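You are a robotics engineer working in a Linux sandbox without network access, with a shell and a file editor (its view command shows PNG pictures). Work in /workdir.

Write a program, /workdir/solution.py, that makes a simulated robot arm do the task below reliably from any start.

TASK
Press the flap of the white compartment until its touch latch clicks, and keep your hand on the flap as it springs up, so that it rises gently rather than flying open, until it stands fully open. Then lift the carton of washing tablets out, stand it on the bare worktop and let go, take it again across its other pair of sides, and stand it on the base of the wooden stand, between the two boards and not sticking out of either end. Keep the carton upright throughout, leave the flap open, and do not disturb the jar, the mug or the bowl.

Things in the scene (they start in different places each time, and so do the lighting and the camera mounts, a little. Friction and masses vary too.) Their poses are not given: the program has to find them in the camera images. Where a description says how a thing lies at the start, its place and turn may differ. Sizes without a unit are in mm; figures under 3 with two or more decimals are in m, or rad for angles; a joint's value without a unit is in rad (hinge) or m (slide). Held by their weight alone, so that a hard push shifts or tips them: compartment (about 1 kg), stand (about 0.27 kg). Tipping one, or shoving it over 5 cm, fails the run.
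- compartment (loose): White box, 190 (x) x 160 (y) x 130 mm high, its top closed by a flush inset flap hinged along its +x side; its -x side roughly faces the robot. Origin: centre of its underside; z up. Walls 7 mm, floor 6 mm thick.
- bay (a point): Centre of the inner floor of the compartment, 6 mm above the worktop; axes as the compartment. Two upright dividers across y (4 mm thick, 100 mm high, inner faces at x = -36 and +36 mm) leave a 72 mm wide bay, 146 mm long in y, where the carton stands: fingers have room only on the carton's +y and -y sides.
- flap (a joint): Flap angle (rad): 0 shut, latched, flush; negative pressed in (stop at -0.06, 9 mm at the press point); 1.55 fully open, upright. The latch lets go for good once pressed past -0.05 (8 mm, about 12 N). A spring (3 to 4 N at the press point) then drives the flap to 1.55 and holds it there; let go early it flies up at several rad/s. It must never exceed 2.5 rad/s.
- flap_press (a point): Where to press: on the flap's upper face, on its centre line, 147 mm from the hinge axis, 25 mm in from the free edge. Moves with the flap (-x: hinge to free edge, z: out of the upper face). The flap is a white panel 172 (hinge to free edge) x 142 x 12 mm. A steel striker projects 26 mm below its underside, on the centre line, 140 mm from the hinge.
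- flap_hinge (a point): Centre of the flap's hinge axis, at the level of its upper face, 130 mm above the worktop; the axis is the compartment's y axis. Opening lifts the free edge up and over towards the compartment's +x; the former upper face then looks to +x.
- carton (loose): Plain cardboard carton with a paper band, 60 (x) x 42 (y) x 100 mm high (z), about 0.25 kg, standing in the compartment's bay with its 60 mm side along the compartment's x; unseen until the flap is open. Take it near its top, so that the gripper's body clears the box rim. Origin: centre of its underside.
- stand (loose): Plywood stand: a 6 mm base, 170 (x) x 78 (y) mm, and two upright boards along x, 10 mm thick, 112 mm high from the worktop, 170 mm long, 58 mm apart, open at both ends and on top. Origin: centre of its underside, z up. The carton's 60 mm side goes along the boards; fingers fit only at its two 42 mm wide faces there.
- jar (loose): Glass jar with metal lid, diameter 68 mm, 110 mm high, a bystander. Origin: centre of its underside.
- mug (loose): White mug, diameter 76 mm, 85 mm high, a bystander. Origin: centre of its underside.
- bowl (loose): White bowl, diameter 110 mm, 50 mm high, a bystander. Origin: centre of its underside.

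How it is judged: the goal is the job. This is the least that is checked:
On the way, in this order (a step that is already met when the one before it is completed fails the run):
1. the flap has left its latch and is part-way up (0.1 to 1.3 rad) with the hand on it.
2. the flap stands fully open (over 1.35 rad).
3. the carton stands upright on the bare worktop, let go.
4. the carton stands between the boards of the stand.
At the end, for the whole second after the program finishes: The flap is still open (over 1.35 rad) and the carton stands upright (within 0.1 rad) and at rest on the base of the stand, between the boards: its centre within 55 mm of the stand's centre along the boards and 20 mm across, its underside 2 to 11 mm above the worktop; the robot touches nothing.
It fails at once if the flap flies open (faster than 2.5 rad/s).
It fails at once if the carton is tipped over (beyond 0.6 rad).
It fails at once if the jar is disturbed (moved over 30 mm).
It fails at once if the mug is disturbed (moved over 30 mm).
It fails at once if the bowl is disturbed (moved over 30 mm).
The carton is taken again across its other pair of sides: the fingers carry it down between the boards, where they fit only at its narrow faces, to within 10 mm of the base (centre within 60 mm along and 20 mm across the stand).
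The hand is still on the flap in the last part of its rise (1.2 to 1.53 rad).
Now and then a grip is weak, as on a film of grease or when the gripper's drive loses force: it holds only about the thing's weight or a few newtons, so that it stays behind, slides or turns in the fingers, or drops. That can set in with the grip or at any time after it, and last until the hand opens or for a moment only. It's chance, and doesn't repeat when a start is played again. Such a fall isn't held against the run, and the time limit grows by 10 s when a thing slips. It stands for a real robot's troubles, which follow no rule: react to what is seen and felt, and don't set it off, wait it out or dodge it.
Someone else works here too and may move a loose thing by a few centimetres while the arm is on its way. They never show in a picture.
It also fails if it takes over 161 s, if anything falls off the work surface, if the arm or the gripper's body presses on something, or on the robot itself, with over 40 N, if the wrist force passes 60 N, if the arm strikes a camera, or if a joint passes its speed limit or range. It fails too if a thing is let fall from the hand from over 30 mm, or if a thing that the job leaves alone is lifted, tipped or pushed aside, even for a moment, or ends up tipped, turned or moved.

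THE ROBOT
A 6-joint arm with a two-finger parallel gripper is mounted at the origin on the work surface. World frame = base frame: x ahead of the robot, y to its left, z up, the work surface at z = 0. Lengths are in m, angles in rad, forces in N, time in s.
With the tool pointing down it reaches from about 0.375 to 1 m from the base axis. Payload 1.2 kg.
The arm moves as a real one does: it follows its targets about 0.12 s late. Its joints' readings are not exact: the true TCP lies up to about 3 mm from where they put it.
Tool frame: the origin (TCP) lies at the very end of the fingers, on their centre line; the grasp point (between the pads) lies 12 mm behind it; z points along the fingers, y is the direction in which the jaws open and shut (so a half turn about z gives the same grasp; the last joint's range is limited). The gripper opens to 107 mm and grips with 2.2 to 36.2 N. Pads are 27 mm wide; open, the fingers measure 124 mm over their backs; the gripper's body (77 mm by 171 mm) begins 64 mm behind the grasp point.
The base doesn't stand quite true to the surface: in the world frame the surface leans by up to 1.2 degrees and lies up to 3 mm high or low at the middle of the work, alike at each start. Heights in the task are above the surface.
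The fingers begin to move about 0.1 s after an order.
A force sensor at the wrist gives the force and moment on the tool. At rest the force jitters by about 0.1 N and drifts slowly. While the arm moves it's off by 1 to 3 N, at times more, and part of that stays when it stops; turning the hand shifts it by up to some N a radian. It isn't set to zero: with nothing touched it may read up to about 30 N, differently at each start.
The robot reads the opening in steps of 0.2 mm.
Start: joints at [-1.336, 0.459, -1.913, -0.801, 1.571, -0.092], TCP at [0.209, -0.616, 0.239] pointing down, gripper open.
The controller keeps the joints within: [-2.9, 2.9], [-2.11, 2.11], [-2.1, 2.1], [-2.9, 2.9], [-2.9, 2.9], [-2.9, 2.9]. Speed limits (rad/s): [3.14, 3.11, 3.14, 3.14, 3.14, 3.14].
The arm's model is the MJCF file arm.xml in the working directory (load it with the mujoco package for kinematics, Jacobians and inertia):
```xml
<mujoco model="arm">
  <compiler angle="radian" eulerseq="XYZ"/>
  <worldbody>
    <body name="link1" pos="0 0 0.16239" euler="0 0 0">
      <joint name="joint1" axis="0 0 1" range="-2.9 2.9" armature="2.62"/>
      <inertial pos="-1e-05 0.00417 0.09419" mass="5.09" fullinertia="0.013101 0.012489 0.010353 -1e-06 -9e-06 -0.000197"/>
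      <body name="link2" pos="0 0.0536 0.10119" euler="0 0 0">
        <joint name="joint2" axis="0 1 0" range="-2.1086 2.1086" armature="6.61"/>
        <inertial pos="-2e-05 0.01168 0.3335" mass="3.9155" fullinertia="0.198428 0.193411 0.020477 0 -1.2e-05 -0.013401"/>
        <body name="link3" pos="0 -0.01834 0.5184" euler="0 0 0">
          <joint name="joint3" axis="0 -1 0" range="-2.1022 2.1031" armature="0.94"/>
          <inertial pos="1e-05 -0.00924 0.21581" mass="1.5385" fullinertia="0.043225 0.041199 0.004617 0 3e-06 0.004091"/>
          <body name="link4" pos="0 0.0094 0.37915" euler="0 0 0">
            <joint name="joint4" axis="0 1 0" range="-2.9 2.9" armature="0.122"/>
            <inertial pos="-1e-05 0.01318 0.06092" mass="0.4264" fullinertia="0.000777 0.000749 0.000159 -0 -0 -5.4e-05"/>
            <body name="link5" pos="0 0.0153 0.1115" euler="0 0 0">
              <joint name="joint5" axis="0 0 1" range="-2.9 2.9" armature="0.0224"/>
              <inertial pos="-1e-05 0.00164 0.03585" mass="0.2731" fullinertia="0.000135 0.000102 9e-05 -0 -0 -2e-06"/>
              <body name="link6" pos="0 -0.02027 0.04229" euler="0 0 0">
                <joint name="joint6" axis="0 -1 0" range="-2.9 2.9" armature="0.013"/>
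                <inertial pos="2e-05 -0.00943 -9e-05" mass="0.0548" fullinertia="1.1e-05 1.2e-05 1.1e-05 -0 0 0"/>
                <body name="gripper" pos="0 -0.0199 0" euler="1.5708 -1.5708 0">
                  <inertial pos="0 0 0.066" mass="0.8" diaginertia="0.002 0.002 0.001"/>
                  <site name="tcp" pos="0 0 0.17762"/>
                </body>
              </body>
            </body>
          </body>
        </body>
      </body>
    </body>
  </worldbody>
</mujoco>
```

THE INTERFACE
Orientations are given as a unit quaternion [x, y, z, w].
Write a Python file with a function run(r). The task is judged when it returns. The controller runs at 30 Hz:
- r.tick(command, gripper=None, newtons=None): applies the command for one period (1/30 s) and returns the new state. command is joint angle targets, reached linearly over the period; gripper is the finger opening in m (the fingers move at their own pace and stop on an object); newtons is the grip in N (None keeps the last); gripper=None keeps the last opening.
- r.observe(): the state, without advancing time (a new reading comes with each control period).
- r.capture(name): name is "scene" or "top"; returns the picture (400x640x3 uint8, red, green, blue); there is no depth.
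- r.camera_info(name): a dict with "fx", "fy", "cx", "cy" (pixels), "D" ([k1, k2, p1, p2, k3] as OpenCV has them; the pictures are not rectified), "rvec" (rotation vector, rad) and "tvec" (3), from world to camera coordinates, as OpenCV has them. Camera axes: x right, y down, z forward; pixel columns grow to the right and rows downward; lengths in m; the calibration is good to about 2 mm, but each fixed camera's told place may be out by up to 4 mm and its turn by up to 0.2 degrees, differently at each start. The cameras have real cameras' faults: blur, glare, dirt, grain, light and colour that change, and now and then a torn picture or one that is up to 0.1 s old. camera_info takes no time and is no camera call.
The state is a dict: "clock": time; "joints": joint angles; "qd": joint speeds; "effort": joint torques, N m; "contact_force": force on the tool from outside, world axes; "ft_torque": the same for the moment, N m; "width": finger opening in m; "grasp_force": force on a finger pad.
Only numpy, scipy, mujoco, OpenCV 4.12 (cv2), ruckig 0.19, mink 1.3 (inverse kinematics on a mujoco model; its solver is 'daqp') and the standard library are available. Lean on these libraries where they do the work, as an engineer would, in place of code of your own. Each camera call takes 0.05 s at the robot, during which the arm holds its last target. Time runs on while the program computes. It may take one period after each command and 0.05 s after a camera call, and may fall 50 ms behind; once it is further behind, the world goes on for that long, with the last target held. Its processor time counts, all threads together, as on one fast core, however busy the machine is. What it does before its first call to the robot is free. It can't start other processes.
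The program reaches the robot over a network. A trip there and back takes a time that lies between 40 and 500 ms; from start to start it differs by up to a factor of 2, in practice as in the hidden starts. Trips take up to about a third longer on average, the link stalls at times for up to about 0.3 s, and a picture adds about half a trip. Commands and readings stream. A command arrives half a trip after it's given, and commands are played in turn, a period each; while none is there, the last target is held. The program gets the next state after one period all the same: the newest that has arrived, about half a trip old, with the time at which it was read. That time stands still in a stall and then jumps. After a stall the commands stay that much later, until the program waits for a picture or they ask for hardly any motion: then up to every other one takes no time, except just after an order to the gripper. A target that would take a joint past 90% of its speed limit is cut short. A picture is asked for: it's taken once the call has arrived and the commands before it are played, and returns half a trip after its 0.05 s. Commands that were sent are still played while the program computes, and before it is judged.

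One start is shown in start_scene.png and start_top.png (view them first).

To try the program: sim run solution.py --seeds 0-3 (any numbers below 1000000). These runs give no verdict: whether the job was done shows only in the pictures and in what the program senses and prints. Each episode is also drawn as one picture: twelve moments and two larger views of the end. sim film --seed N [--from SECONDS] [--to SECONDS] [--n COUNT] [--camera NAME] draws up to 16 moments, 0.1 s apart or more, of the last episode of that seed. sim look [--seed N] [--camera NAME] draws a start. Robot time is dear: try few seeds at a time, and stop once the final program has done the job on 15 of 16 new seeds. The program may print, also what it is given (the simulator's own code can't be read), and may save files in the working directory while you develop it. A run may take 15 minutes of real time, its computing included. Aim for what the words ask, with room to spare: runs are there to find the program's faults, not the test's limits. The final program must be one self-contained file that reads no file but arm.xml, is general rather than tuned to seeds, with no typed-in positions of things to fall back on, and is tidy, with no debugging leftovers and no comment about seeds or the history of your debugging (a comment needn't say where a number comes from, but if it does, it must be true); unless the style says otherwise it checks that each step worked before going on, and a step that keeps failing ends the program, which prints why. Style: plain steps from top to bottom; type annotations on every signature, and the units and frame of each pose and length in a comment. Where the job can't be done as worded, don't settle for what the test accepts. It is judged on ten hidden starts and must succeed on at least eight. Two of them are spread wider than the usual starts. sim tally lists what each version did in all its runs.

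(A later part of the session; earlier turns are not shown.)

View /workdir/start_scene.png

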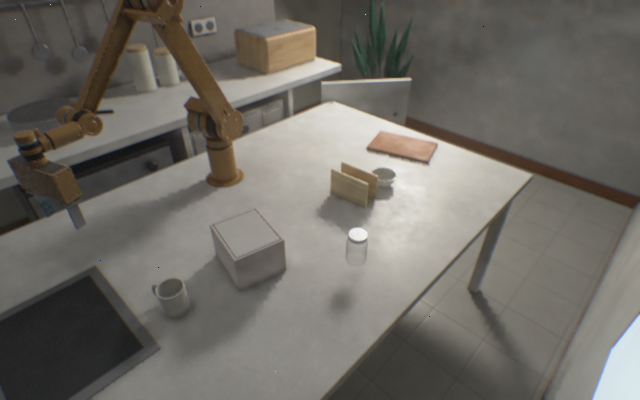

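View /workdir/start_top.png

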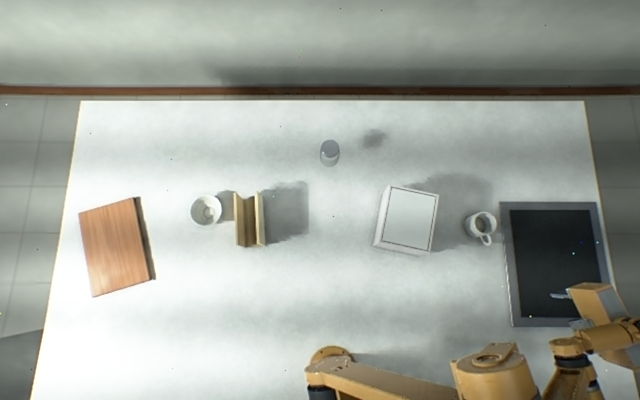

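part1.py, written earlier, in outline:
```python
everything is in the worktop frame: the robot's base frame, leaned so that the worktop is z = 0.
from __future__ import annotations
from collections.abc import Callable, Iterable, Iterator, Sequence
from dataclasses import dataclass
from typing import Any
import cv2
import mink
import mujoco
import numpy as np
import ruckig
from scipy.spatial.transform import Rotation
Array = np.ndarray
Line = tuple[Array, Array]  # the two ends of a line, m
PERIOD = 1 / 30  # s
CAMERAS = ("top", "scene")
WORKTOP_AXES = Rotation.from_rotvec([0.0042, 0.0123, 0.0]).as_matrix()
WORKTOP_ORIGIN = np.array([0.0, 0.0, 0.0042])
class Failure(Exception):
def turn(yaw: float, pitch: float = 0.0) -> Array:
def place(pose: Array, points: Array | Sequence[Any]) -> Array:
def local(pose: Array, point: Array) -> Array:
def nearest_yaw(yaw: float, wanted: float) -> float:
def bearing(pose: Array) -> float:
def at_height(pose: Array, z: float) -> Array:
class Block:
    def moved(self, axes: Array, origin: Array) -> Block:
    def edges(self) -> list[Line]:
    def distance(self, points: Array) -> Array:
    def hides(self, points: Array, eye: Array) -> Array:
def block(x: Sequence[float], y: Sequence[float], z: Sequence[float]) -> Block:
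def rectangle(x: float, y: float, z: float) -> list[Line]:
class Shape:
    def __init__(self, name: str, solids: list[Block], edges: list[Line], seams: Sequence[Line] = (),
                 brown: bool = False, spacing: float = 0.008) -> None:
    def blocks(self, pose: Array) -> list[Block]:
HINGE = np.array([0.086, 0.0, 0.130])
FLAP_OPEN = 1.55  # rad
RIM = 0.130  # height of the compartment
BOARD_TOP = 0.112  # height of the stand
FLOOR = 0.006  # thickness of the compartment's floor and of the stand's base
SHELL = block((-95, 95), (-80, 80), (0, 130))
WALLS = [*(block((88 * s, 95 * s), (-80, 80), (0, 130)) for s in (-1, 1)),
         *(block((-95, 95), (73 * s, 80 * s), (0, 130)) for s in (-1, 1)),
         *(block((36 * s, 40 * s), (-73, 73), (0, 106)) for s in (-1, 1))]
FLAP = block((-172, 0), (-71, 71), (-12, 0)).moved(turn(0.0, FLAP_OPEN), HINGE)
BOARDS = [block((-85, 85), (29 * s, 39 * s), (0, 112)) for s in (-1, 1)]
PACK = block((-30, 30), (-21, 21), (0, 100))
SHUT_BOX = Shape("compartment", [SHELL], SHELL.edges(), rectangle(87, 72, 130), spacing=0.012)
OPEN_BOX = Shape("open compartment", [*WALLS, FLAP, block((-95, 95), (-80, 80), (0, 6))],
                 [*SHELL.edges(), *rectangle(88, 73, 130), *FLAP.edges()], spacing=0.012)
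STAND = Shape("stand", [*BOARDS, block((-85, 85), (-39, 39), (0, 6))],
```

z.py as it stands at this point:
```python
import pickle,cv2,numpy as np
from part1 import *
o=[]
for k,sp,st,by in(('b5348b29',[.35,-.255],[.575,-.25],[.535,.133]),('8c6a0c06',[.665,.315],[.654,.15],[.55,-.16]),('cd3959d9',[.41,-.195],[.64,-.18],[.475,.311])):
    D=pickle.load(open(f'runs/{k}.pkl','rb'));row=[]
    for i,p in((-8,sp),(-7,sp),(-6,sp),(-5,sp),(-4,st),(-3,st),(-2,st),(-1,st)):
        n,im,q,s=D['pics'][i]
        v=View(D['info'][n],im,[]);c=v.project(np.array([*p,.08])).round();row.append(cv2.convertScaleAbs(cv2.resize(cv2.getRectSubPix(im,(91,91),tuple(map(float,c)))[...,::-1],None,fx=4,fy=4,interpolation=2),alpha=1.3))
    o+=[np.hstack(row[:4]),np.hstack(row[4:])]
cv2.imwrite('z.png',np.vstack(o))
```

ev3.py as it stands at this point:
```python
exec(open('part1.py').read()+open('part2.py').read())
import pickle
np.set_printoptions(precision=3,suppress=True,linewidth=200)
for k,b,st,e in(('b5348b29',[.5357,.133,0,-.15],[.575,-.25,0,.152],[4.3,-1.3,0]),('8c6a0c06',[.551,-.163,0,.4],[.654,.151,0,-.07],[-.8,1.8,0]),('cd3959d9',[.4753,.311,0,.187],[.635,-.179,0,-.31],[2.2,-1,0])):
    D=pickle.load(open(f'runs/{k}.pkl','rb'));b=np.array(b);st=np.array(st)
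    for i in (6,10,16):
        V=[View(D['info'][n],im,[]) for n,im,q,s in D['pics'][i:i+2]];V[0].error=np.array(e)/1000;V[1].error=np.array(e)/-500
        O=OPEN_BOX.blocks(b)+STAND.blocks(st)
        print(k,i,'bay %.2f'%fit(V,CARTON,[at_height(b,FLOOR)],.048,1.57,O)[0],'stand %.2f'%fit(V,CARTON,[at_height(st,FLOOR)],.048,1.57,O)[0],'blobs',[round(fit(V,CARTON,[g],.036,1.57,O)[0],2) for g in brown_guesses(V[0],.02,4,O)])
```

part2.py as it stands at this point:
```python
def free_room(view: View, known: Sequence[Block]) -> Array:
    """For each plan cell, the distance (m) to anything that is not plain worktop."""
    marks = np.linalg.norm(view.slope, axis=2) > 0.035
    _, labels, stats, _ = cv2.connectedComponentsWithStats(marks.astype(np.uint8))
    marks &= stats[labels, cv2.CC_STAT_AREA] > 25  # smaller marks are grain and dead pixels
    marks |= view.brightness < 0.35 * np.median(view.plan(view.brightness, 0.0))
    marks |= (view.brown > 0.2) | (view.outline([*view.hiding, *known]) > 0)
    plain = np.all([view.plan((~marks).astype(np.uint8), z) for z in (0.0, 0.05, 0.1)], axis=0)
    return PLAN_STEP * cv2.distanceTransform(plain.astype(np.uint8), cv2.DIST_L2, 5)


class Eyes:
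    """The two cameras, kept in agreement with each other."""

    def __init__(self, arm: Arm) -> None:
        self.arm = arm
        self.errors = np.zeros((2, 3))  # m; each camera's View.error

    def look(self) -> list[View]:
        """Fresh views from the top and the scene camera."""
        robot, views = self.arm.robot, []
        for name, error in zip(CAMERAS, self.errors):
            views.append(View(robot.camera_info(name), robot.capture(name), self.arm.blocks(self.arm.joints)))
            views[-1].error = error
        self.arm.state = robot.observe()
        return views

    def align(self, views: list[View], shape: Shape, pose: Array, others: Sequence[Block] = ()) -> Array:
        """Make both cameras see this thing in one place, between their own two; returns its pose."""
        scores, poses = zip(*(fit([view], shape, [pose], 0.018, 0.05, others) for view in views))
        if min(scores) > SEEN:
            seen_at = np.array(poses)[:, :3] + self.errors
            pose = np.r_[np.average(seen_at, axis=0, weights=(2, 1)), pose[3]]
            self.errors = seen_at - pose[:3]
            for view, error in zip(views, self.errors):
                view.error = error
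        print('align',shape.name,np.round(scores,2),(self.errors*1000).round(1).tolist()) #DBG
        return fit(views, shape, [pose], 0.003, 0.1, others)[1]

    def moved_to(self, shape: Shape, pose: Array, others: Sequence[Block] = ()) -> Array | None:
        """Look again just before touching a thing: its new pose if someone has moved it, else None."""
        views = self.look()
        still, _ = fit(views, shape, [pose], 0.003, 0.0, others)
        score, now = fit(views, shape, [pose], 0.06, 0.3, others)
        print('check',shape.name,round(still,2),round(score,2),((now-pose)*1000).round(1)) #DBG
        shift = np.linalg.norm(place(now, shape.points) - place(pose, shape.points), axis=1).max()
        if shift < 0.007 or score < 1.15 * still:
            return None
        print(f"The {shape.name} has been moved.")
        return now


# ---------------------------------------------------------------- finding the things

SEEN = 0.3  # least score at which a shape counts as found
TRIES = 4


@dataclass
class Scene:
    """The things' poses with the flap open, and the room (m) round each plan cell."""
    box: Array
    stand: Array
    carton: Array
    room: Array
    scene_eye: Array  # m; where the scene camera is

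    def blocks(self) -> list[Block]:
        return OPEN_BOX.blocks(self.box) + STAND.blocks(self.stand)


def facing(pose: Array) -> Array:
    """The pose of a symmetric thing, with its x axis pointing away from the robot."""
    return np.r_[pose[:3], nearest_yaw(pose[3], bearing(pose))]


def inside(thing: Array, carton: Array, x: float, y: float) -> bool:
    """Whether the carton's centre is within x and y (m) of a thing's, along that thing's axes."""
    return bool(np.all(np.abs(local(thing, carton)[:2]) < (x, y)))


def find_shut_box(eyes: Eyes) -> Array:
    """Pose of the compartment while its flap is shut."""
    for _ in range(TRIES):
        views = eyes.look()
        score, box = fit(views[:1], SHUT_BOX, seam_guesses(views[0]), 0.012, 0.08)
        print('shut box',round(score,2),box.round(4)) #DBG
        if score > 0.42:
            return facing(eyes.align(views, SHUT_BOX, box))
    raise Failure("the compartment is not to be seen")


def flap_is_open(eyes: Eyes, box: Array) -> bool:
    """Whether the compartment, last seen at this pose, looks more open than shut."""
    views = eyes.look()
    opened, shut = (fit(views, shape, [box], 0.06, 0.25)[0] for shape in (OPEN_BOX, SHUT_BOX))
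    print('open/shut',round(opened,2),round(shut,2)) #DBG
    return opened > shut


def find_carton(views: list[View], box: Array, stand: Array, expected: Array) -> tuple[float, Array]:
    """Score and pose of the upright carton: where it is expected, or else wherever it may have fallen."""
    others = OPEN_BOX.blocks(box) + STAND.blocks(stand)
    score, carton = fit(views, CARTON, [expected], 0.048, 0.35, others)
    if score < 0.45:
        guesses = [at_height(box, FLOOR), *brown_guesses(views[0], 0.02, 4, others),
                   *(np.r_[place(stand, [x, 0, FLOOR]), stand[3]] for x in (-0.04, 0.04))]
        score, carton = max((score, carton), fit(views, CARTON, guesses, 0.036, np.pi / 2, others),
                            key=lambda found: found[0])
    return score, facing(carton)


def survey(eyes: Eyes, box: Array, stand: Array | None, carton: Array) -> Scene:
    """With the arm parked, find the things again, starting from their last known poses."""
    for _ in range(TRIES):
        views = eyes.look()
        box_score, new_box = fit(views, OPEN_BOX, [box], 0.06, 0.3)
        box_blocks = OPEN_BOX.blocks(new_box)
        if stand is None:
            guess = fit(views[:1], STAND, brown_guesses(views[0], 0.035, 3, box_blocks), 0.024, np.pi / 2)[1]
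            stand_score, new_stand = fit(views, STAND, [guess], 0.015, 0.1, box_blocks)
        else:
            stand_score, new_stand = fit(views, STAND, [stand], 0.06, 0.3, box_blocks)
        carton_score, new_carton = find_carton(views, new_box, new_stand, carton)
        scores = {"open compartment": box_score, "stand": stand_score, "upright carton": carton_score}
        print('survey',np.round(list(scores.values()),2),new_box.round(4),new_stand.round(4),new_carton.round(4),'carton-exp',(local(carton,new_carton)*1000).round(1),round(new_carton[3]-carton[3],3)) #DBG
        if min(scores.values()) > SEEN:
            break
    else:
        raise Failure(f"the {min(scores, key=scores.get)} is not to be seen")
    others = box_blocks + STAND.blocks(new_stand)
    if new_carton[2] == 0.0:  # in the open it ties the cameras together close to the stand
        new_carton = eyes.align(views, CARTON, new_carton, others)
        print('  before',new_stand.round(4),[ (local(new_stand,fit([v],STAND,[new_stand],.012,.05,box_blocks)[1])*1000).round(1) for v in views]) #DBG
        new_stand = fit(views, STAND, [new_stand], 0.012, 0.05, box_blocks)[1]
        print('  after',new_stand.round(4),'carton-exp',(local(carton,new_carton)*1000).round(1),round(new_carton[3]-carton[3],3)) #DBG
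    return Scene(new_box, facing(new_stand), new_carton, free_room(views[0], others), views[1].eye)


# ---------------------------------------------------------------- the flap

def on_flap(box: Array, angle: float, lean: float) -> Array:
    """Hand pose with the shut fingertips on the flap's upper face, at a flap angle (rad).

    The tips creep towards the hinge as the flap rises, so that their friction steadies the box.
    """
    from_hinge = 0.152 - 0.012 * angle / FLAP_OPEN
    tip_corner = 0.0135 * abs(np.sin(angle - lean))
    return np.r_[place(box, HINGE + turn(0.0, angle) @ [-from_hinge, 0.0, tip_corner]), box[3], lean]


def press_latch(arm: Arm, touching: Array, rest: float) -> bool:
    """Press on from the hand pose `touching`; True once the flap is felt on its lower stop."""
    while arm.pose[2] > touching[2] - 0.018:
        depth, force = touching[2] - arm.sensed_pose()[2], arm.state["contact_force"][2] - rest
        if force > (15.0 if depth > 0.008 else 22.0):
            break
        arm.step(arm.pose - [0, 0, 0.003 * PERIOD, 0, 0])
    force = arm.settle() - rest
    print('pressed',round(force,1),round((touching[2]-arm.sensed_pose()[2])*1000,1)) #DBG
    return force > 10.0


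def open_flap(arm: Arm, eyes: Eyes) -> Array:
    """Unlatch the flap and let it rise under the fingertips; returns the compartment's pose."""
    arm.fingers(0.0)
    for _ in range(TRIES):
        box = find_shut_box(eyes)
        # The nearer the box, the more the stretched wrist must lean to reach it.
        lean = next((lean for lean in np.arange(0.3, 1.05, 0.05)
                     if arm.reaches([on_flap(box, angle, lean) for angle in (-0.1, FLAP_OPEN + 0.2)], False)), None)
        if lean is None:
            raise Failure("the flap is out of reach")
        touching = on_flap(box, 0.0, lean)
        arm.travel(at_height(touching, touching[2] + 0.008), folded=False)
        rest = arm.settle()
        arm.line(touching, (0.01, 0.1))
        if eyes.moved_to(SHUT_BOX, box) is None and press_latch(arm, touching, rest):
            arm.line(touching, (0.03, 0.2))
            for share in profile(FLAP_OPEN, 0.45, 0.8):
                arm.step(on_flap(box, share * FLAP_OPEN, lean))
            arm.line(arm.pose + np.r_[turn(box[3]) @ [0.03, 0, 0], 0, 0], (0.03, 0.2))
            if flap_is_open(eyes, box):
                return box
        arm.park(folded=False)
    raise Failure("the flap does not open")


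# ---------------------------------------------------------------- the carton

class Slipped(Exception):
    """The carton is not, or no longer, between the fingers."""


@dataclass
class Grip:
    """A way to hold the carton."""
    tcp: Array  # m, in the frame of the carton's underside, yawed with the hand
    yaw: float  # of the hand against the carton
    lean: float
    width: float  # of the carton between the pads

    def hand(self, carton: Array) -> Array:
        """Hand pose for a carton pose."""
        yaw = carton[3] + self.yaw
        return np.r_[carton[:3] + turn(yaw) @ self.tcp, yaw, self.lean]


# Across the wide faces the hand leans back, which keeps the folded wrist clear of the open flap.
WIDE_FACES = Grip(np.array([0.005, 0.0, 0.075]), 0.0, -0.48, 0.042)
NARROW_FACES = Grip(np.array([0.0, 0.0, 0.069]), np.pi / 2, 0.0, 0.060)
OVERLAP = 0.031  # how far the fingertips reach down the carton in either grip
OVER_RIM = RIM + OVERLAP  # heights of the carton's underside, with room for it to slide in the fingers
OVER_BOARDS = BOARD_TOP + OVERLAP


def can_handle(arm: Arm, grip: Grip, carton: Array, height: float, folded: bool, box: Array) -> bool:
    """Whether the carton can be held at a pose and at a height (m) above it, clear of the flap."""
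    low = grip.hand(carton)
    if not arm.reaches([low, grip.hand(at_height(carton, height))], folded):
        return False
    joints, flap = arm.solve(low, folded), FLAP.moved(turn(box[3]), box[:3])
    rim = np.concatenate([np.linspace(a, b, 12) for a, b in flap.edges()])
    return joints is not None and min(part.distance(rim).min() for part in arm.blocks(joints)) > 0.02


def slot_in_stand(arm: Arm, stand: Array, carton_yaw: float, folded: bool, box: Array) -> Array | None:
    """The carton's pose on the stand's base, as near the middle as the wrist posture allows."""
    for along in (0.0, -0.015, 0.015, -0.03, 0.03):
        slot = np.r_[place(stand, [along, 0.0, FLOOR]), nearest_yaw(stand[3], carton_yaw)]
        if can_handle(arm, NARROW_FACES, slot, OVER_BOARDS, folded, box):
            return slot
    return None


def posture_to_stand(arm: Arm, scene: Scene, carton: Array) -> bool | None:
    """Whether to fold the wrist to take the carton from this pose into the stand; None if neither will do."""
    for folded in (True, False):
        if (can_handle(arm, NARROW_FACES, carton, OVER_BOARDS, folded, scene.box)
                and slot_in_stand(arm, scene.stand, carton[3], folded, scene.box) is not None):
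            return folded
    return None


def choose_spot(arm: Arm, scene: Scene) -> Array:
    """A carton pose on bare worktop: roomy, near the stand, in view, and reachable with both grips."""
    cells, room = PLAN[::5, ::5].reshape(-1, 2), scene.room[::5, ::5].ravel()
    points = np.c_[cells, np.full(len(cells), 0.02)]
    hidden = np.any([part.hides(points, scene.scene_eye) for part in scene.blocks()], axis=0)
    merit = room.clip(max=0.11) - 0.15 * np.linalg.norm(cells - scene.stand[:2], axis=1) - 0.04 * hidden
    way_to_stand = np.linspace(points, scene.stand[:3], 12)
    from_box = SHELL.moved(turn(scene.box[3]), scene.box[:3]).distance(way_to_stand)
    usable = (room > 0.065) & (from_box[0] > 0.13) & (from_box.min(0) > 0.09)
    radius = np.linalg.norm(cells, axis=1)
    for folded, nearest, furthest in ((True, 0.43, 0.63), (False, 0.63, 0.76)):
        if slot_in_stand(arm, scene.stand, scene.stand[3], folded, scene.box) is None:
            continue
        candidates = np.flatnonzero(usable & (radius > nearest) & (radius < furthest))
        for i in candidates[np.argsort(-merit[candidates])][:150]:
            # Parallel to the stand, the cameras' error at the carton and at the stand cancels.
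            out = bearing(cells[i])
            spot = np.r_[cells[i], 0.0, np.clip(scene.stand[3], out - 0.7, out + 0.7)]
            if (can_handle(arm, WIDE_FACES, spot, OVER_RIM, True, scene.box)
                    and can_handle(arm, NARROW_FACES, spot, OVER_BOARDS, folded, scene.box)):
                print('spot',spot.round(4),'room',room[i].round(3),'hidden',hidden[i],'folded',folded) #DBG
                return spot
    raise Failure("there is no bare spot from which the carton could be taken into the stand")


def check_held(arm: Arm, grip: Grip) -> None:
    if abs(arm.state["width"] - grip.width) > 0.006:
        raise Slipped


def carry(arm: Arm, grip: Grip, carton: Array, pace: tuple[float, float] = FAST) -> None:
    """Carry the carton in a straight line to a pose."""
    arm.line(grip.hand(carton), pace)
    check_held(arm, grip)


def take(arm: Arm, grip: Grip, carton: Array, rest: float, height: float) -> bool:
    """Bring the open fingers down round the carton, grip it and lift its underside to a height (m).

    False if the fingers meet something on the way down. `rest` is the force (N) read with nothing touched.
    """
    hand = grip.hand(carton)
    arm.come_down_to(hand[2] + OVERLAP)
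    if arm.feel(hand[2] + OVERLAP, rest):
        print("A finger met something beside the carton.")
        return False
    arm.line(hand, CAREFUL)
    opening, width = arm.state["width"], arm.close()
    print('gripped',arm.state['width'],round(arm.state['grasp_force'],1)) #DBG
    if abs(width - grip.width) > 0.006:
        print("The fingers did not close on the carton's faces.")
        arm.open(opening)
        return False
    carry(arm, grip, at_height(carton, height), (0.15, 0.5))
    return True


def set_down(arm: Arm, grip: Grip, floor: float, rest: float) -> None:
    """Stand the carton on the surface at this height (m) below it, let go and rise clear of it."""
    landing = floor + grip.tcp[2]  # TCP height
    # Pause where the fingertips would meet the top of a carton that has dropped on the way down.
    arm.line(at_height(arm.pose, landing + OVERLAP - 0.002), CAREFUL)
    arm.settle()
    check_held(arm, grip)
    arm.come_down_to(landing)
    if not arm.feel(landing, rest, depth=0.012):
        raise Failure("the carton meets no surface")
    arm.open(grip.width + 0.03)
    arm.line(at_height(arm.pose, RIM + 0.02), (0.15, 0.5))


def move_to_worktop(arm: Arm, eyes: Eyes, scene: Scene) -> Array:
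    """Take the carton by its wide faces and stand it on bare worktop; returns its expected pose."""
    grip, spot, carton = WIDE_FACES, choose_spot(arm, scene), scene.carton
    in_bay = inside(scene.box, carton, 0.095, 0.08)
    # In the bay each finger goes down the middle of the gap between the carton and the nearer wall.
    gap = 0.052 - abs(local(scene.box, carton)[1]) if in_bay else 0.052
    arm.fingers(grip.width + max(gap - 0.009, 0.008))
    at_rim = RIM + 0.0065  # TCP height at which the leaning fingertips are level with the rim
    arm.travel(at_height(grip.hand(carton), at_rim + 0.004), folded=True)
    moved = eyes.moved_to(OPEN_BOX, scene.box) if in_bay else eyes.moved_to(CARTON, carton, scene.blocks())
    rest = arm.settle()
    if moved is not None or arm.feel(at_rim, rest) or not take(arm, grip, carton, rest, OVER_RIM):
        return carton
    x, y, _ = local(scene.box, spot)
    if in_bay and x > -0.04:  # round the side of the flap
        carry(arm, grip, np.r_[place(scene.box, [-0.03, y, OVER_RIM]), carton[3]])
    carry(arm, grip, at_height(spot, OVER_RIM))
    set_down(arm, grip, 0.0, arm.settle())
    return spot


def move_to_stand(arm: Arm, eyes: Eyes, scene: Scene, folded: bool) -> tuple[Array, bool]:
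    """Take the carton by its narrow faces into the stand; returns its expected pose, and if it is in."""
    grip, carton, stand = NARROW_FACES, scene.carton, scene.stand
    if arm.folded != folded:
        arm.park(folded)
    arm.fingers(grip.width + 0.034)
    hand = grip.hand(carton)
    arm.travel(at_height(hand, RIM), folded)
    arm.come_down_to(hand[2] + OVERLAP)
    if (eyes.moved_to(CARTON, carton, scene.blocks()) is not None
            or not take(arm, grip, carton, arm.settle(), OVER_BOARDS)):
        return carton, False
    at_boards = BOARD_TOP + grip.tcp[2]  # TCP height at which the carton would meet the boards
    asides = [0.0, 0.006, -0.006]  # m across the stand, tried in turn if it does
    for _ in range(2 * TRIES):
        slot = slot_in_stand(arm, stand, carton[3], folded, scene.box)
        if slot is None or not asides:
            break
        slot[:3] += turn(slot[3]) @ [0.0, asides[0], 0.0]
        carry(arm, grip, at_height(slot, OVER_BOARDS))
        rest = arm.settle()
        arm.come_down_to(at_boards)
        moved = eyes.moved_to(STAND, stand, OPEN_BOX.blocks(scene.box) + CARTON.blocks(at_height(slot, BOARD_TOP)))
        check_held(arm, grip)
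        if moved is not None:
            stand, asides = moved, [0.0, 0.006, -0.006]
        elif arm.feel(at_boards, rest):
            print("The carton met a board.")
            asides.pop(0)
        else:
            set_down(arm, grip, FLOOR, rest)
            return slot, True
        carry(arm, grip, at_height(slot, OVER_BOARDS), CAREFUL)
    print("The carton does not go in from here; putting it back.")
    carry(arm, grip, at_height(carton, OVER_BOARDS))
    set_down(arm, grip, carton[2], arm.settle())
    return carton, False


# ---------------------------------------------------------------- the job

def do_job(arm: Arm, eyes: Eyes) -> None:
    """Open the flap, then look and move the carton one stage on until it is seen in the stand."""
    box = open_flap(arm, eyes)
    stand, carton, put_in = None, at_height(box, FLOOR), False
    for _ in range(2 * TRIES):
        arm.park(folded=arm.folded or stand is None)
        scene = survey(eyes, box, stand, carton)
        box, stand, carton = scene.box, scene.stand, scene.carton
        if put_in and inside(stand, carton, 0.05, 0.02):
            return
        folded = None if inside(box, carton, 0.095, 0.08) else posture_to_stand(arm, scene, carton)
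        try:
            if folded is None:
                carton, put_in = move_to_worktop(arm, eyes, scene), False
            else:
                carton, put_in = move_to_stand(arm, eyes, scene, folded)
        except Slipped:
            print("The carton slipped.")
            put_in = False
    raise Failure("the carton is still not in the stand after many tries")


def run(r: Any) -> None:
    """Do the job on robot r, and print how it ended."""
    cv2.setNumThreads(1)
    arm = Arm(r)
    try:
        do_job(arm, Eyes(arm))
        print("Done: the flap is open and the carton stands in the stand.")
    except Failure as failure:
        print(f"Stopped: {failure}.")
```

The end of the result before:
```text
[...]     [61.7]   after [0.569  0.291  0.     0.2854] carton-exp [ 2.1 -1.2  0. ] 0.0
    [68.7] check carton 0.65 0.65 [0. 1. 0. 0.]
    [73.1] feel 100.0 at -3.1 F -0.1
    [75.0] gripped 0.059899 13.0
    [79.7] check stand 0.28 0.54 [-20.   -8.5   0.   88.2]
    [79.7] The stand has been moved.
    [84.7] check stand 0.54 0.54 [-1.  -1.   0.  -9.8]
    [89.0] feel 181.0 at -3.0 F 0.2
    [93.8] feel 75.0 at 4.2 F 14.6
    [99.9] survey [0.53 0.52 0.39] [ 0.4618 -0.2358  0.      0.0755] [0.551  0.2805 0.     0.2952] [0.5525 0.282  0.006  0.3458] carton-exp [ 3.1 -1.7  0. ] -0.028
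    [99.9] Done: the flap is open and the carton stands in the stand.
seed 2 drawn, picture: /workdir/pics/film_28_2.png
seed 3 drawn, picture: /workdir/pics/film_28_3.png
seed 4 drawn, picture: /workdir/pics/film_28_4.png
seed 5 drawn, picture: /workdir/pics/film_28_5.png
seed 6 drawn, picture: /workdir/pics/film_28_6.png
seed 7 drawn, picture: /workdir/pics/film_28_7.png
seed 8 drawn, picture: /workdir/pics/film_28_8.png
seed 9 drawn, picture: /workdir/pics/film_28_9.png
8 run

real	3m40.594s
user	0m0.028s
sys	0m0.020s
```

```bash
cd /workdir; cat > ev4.py <<'E'
exec(open('part1.py').read()+open('part2.py').read())
import pickle,re,sys
o=[]
for k,b,st in(('a1e0ec89',[.508,.2352,0,0],[.653,-.22,0,-.227]),('5a2b749c',[.4883,-.3098,0,-.3445],[.641,.205,0,-.33]),('8c6a0c06',[.551,-.163,0,.4],[.654,.151,0,-.07]),('cd3959d9',[.4753,.311,0,.187],[.635,-.179,0,-.31]),('d6327a15',[.562,-.269,0,-.3],[.573,.3165,0,-.24]),('9fe09bb4',[.514,.2,0,.25],[.569,-.2125,0,-.13])):
    D=pickle.load(open(f'runs/{k}.pkl','rb'));b=np.array(b);st=np.array(st)
    class R:
        def observe(s):return D['log'][0][2]
    A=Arm(R());n,im,q,s=D['pics'][6];v=View(D['info'][n],im,A.blocks(q))
    room=free_room(v,OPEN_BOX.blocks(b)+STAND.blocks(st));p=v.plan(im,0)[...,::-1].copy();r=np.linalg.norm(PLAN,axis=2)
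    p[room==0,2]=220;p[room>.065,1]=200;p[(abs(r-.63)<.002)|(abs(r-.76)<.002)|(abs(r-.43)<.002)]=255
    o.append(cv2.resize(p[::-1,::-1],None,fx=1.6,fy=1.6))
cv2.imwrite('z.png',np.vstack([np.hstack(o[i:i+2]) for i in(0,2,4)]))
E
python ev4.py
```

View /workdir/z.png

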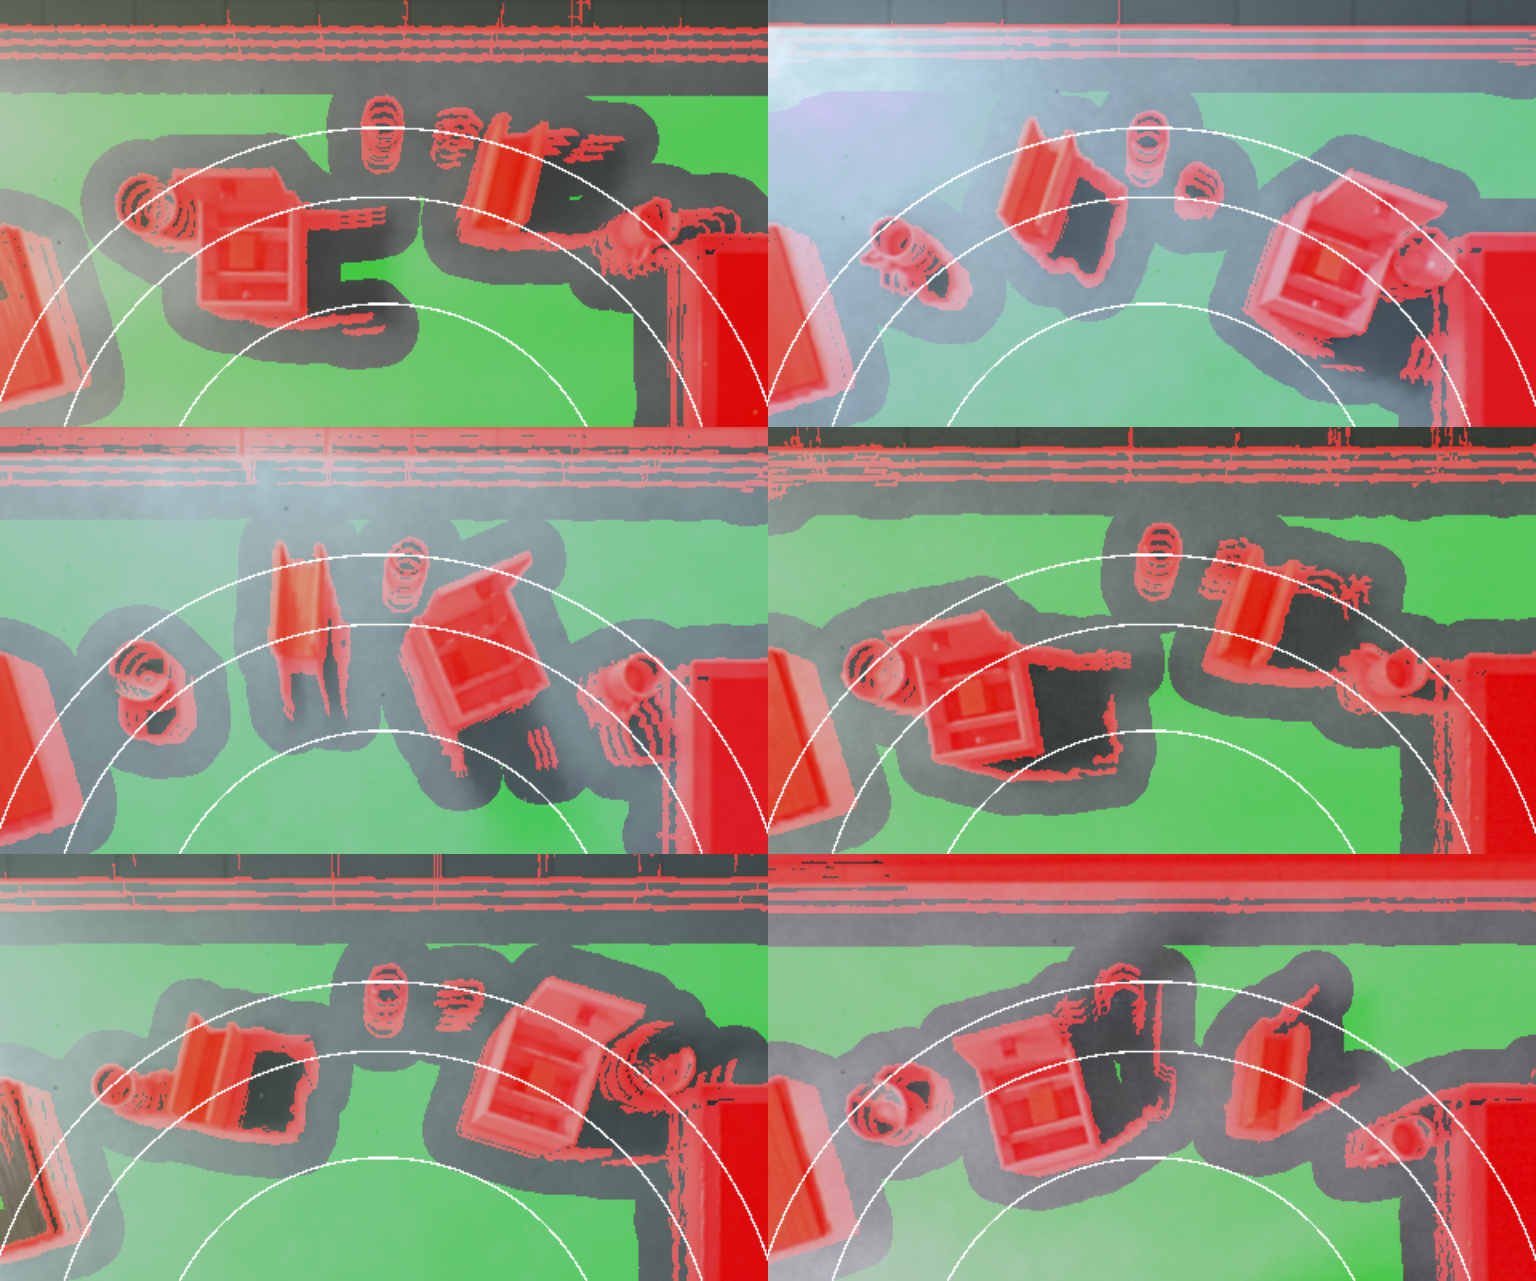

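```bash
cd /workdir; python - <<'E'
s=open('part2.py').read()
a=s.index("def free_room");b=s.index("class Eyes")
s=s[:a]+'''def free_room(views: Sequence[View], known: Sequence[Block]) -> Array:
    """For each plan cell, the distance (m) to anything that is not bare worktop."""
    top = views[0]
    slopes = [np.dstack(np.gradient(cv2.GaussianBlur(view.plan(view.grey, 0.0), (0, 0), 1.2))) for view in views]
    steep, steep_in_scene = np.linalg.norm(slopes, axis=3)
    # A shadow's edge lies on the worktop, so both cameras see it in the same place; a thing's does not.
    shadow = ((slopes[0] * slopes[1]).sum(2) > 0.8 * steep * steep_in_scene) & (steep_in_scene > 0.3 * steep)
    marks = (steep > 0.02) & (cv2.blur(shadow.astype("f4") * steep, (5, 5)) < 0.5 * cv2.blur(steep, (5, 5)))
    _, labels, stats, _ = cv2.connectedComponentsWithStats(marks.astype(np.uint8))
    marks &= stats[labels, cv2.CC_STAT_AREA] > 30  # smaller marks are grain and dead pixels
    # An edge up to 0.11 m high stands nearer to the camera than it seems to in the plan.
    spots = PLAN[marks]
    for z in (0.04, 0.08, 0.11):
        cells = (spots + (top.eye[:2] - spots) * z / top.eye[2] - PLAN[0, 0]) / PLAN_STEP
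        marks[tuple(cells.round().astype(int).T)] = True
    brightness = top.plan(top.brightness, 0.0)
    marks |= (brightness < 0.3 * np.median(brightness)) | (top.plan(top.brown, 0.0) > 0.2)
    marks |= top.plan(top.outline([*top.hiding, *known]), 0.0) > 0
    return PLAN_STEP * cv2.distanceTransform((~marks).astype(np.uint8), cv2.DIST_L2, 5)


'''+s[b:]
s=s.replace("free_room(views[0], others)","free_room(views, others)")
open('part2.py','w').write(s)
s=open('ev4.py').read()
s=s.replace("room=free_room(v,","v2=View(D['info']['scene'],D['pics'][7][1],[]);E=Eyes(A);E.align([v,v2],OPEN_BOX,b);room=free_room([v,v2],")
open('ev4.py','w').write(s)
E
python ev4.py
cat > z.py <<'E'
import pickle,cv2,numpy as np,sys
from part1 import *
np.set_printoptions(precision=1,suppress=True,linewidth=200)
D=pickle.load(open(f'runs/{sys.argv[1]}.pkl','rb'))
class R:
    def observe(s):return D['log'][0][2]
A=Arm(R());L=[l for l in D['log'] if float(sys.argv[2])<l[2]['clock']<float(sys.argv[3])];f0=L[0][2]['contact_force']
for q,a,s in L[::int(sys.argv[4])]:print('%.2f'%s['clock'],A.hand_pose(s['joints'])[:3]*1000,s['contact_force']-f0,round(s['width']*1000,1),round(s['grasp_force'],1))
E
python z.py 9ffca971 73.5 95 10
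```

View /workdir/z.png

```text
align open compartment [0.61 0.56] [[0.7, 0.2, 0.0], [-1.3, -0.3, 0.0]]
align open compartment [0.67 0.49] [[-1.2, 0.7, 0.0], [2.3, -1.3, 0.0]]
align open compartment [0.58 0.57] [[-0.8, 3.8, 0.0], [1.7, -7.7, 0.0]]
align open compartment [0.6  0.51] [[0.5, 1.2, 0.0], [-1.0, -2.3, 0.0]]
align open compartment [0.67 0.5 ] [[-1.0, -0.8, 0.0], [2.0, 1.7, 0.0]]
align open compartment [0.59 0.57] [[-1.8, 1.8, 0.0], [3.7, -3.7, 0.0]]
73.51 [322.3 299.5  96.9] [0. 0. 0.] 93.9 0.0
73.83 [322.4 299.5  96.8] [ 0.   0.1 -0.1] 93.9 0.0
74.17 [322.4 299.5  84. ] [ 0.3 -0.2  0.4] 93.9 0.0
74.45 [322.1 299.3  69.5] [0.1 0.  0. ] 93.9 0.0
74.83 [322.1 299.4  69. ] [0.1 0.1 4.2] 59.9 13.0
75.09 [322.1 299.4  68.9] [-0.4 -0.5  0.3] 59.9 13.0
75.53 [322.1 299.4  68.9] [-0.5 -0.6  0.8] 59.9 13.0
75.83 [322.3 299.6  70.4] [ 0.2 -0.  -3.2] 59.9 13.0
76.15 [322.3 299.8 103.7] [-0.5 -0.  -2.9] 59.9 13.0
76.47 [322.4 299.7 150.6] [ 0.4  0.8 -4.2] 59.9 13.0
76.83 [322.5 299.6 200.3] [-0.1  0.3 -2.8] 59.9 13.0
77.17 [322.6 299.5 211.8] [-0.5  0.  -3.3] 59.9 13.0
77.49 [356.6 298.8 212.9] [-0.2  0.1 -2.8] 59.9 13.0
77.72 [418.3 296.6 212.4] [-0.6 -0.8 -4.6] 59.9 13.0
78.16 [538.7 291.6 211. ] [ 0.9  0.1 -3.5] 59.9 13.0
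78.52 [568.7 290.4 210.8] [ 0.5  0.3 -3.1] 59.9 13.0
78.77 [569.  290.7 212. ] [-0.2  0.2 -3.2] 59.9 13.0
79.16 [569.  291.  212.1] [-0.4  0.2 -3.1] 59.9 13.0
79.49 [569.  291.  212.1] [-0.5  0.2 -3.1] 59.9 13.0
81.70 [569.  291.  183.9] [-0.1  0.3 -2.8] 59.9 13.0
82.02 [569.  291.  183.9] [-0.3  0.4 -2.8] 59.9 13.0
82.36 [568.7 290.9 185.6] [-0.1  0.3 -3.2] 59.9 13.0
82.64 [569.  291.2 204.2] [-0.2  0.1 -2.6] 59.9 13.0
83.02 [568.7 291.1 212. ] [-0.1  0.2 -2.6] 59.9 13.0
83.31 [554.4 285.1 212.1] [-0.6  0.4 -3.4] 59.9 13.0
83.70 [549.1 282.6 212.4] [ 0.3  0.3 -2.9] 59.9 13.0
84.00 [549.  282.5 212.1] [-0.1  0.5 -3.1] 59.9 13.0
84.36 [549.  282.5 212. ] [-0.1  0.5 -3.2] 59.9 13.0
86.65 [549.  282.5 183.8] [-0.1  0.3 -3.3] 59.9 13.0
86.87 [549.  282.5 184. ] [ 0.2  0.3 -3.5] 59.9 13.0
87.32 [549.  282.5 183.9] [ 0.1  0.5 -3.2] 59.9 13.0
87.59 [549.1 282.5 183.6] [-0.3  0.4 -3.3] 59.9 13.0
87.98 [549.  282.5 181.7] [-0.3  0.3 -3.1] 59.9 13.0
88.33 [549.  282.5 180.2] [-0.4  0.4 -2.9] 59.9 13.0
88.53 [549.  282.5 179.4] [-0.1  0.1 -2.7] 59.9 13.0
88.96 [549.  282.5 178. ] [-0.1  0.3 -2.9] 59.9 13.0
89.28 [549.  282.5 178. ] [-0.1  0.2 -2.8] 59.9 13.0
89.53 [549.  282.5 178. ] [-0.1  0.2 -2.8] 59.9 13.0
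89.97 [549.2 282.5 170.7] [ 0.   0.5 -2.3] 59.9 13.0
90.21 [549.  282.5 148. ] [-0.3  0.3 -3. ] 59.9 13.0
90.64 [548.9 282.4 113.2] [-0.   0.1 -2.8] 59.9 13.0
91.00 [549.  282.5 104.1] [-0.4  0.7 -3.1] 59.9 13.0
91.33 [549.  282.5 104.1] [-0.4  0.5 -3.1] 59.9 13.0
91.61 [549.  282.5 104. ] [-0.5  0.5 -3.1] 59.9 13.0
91.86 [549.  282.5 103.9] [-0.4  0.4 -3. ] 59.9 13.0
92.31 [548.8 282.4  82.3] [-0.7  0.7 -3.5] 59.9 13.0
92.66 [548.7 282.4  79.2] [-1.2 -0.1  7.4] 59.9 13.0
92.99 [548.7 282.4  79.2] [-1.7 -0.3 11.3] 59.9 13.0
93.30 [548.7 282.4  79.2] [-1.8 -0.5 11.4] 59.9 13.0
93.67 [548.7 282.4  79.2] [-1.9 -0.5 11.6] 59.9 13.0
93.93 [548.7 282.4  79.2] [-1.7 -0.5 11.4] 59.9 13.0
94.31 [548.7 282.4  79.2] [-1.9 -0.5 11.5] 59.9 13.0
94.62 [548.8 282.4  79.2] [-1.9 -0.5  6.5] 59.9 13.0
94.96 [548.9 282.5  79.2] [-0.1  0.5  0.1] 77.6 0.0
```

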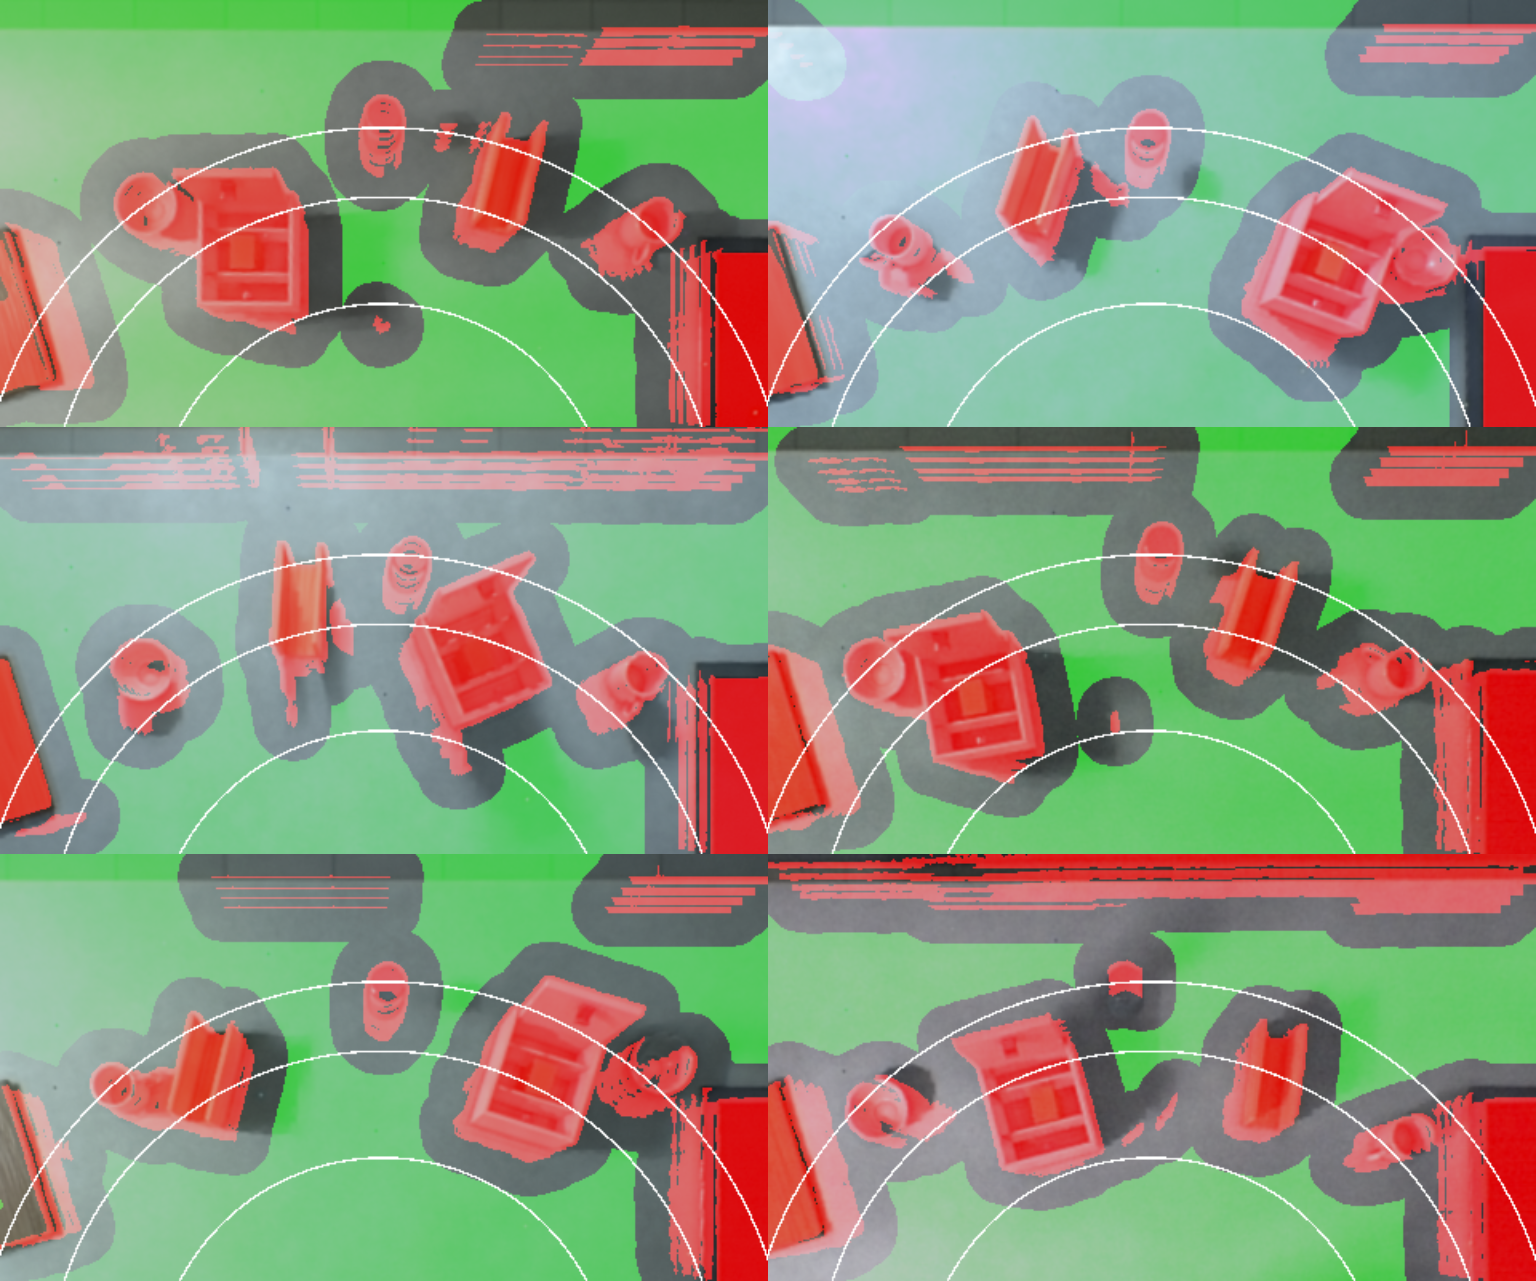

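```bash
cd /workdir; cat > ev3.py <<'E'
exec(open('part1.py').read()+open('part2.py').read())
import pickle,re,builtins
txt=open('out.txt').read()
PL=Shape("carton",[PACK],PACK.edges(),spacing=.005)
TOPF=Shape("carton",[PACK],rectangle(30,21,100),spacing=.004)
for blk in txt.split('key ')[1:]:
    k=blk[:8];sv=re.findall(r'survey \[.*?\] \[(.*?)\] \[(.*?)\]',blk)
    if len(sv)<3:continue
    e=eval(re.findall(r'align carton \[.*?\] (.*)',blk)[0]);D=pickle.load(open(f'runs/{k}.pkl','rb'))
    for i,j in((6,0),(10,1),(len(D['pics'])-2,2)):
        b,st=[np.array(x.split(),float) for x in sv[j]]
        V=[View(D['info'][n],im,[]) for n,im,q,s in D['pics'][i:i+2]]
        for v,x in zip(V,e):v.error=np.array(x)/1000
        O=OPEN_BOX.blocks(b)+STAND.blocks(st);G=[np.r_[place(st,[x,0,FLOOR]),st[3]] for x in np.arange(-.07,.071,.02)]
        r=[fit(V,S,G,.009,.15,O) for S in(CARTON,PL,TOPF)]
        print(k,j,*['%.2f %s'%(s,(local(st,p)[:2]*1000).round()) for s,p in r],sep='   ')
E
OMP_NUM_THREADS=1 python ev3.py
```

```text
cd3959d9   0   0.24 [56. 15.]   0.36 [22.  5.]   0.40 [22.  6.]
cd3959d9   1   0.24 [58. 15.]   0.36 [22.  5.]   0.41 [24.  6.]
cd3959d9   2   0.35 [-46.   2.]   0.49 [-46.   7.]   0.54 [-45.   5.]
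d6327a15   0   0.19 [55. 10.]   0.36 [-59. -10.]   0.40 [37.  7.]
d6327a15   1   0.31 [51. 13.]   0.33 [-56.  11.]   0.37 [41.  6.]
d6327a15   2   0.40 [-27.   1.]   0.48 [-28.   1.]   0.56 [-29.   0.]
5a2b749c   0   0.11 [54. 14.]   0.38 [-71. -11.]   0.23 [-48. -11.]
5a2b749c   1   0.23 [59.  9.]   0.37 [-71. -11.]   0.24 [-48. -10.]
5a2b749c   2   0.44 [-0.  1.]   0.51 [-0.  1.]   0.59 [-1.  0.]
9fe09bb4   0   0.22 [56. 13.]   0.28 [59.  7.]   0.32 [27.  6.]
9fe09bb4   1   0.22 [55. 13.]   0.21 [56.  7.]   0.32 [27.  7.]
9fe09bb4   2   0.36 [ 2. -6.]   0.45 [-0. -5.]   0.59 [-1. -5.]
af6a1acc   0   0.21 [-59.  12.]   0.38 [-59.  -4.]   0.47 [35. 11.]
af6a1acc   1   0.22 [-58.  11.]   0.39 [-59.  -6.]   0.46 [35. 10.]
af6a1acc   2   0.34 [-3.  8.]   0.53 [-3.  2.]   0.58 [-3.  2.]
9f6b6cfc   0   0.25 [55. 12.]   0.34 [-59.  13.]   0.26 [41. 11.]
9f6b6cfc   1   0.25 [55. 12.]   0.35 [-59.  13.]   0.26 [41. 11.]
9f6b6cfc   2   0.43 [ 3. -6.]   0.49 [ 3. -5.]   0.63 [ 3. -6.]
9ffca971   0   0.27 [57. 10.]   0.39 [-41.  -5.]   0.42 [-40.  -4.]
9ffca971   1   0.27 [56. 11.]   0.36 [59.  9.]   0.41 [-39.  -5.]
9ffca971   2   0.38 [1. 1.]   0.51 [-1.  1.]   0.50 [-0.  8.]
```

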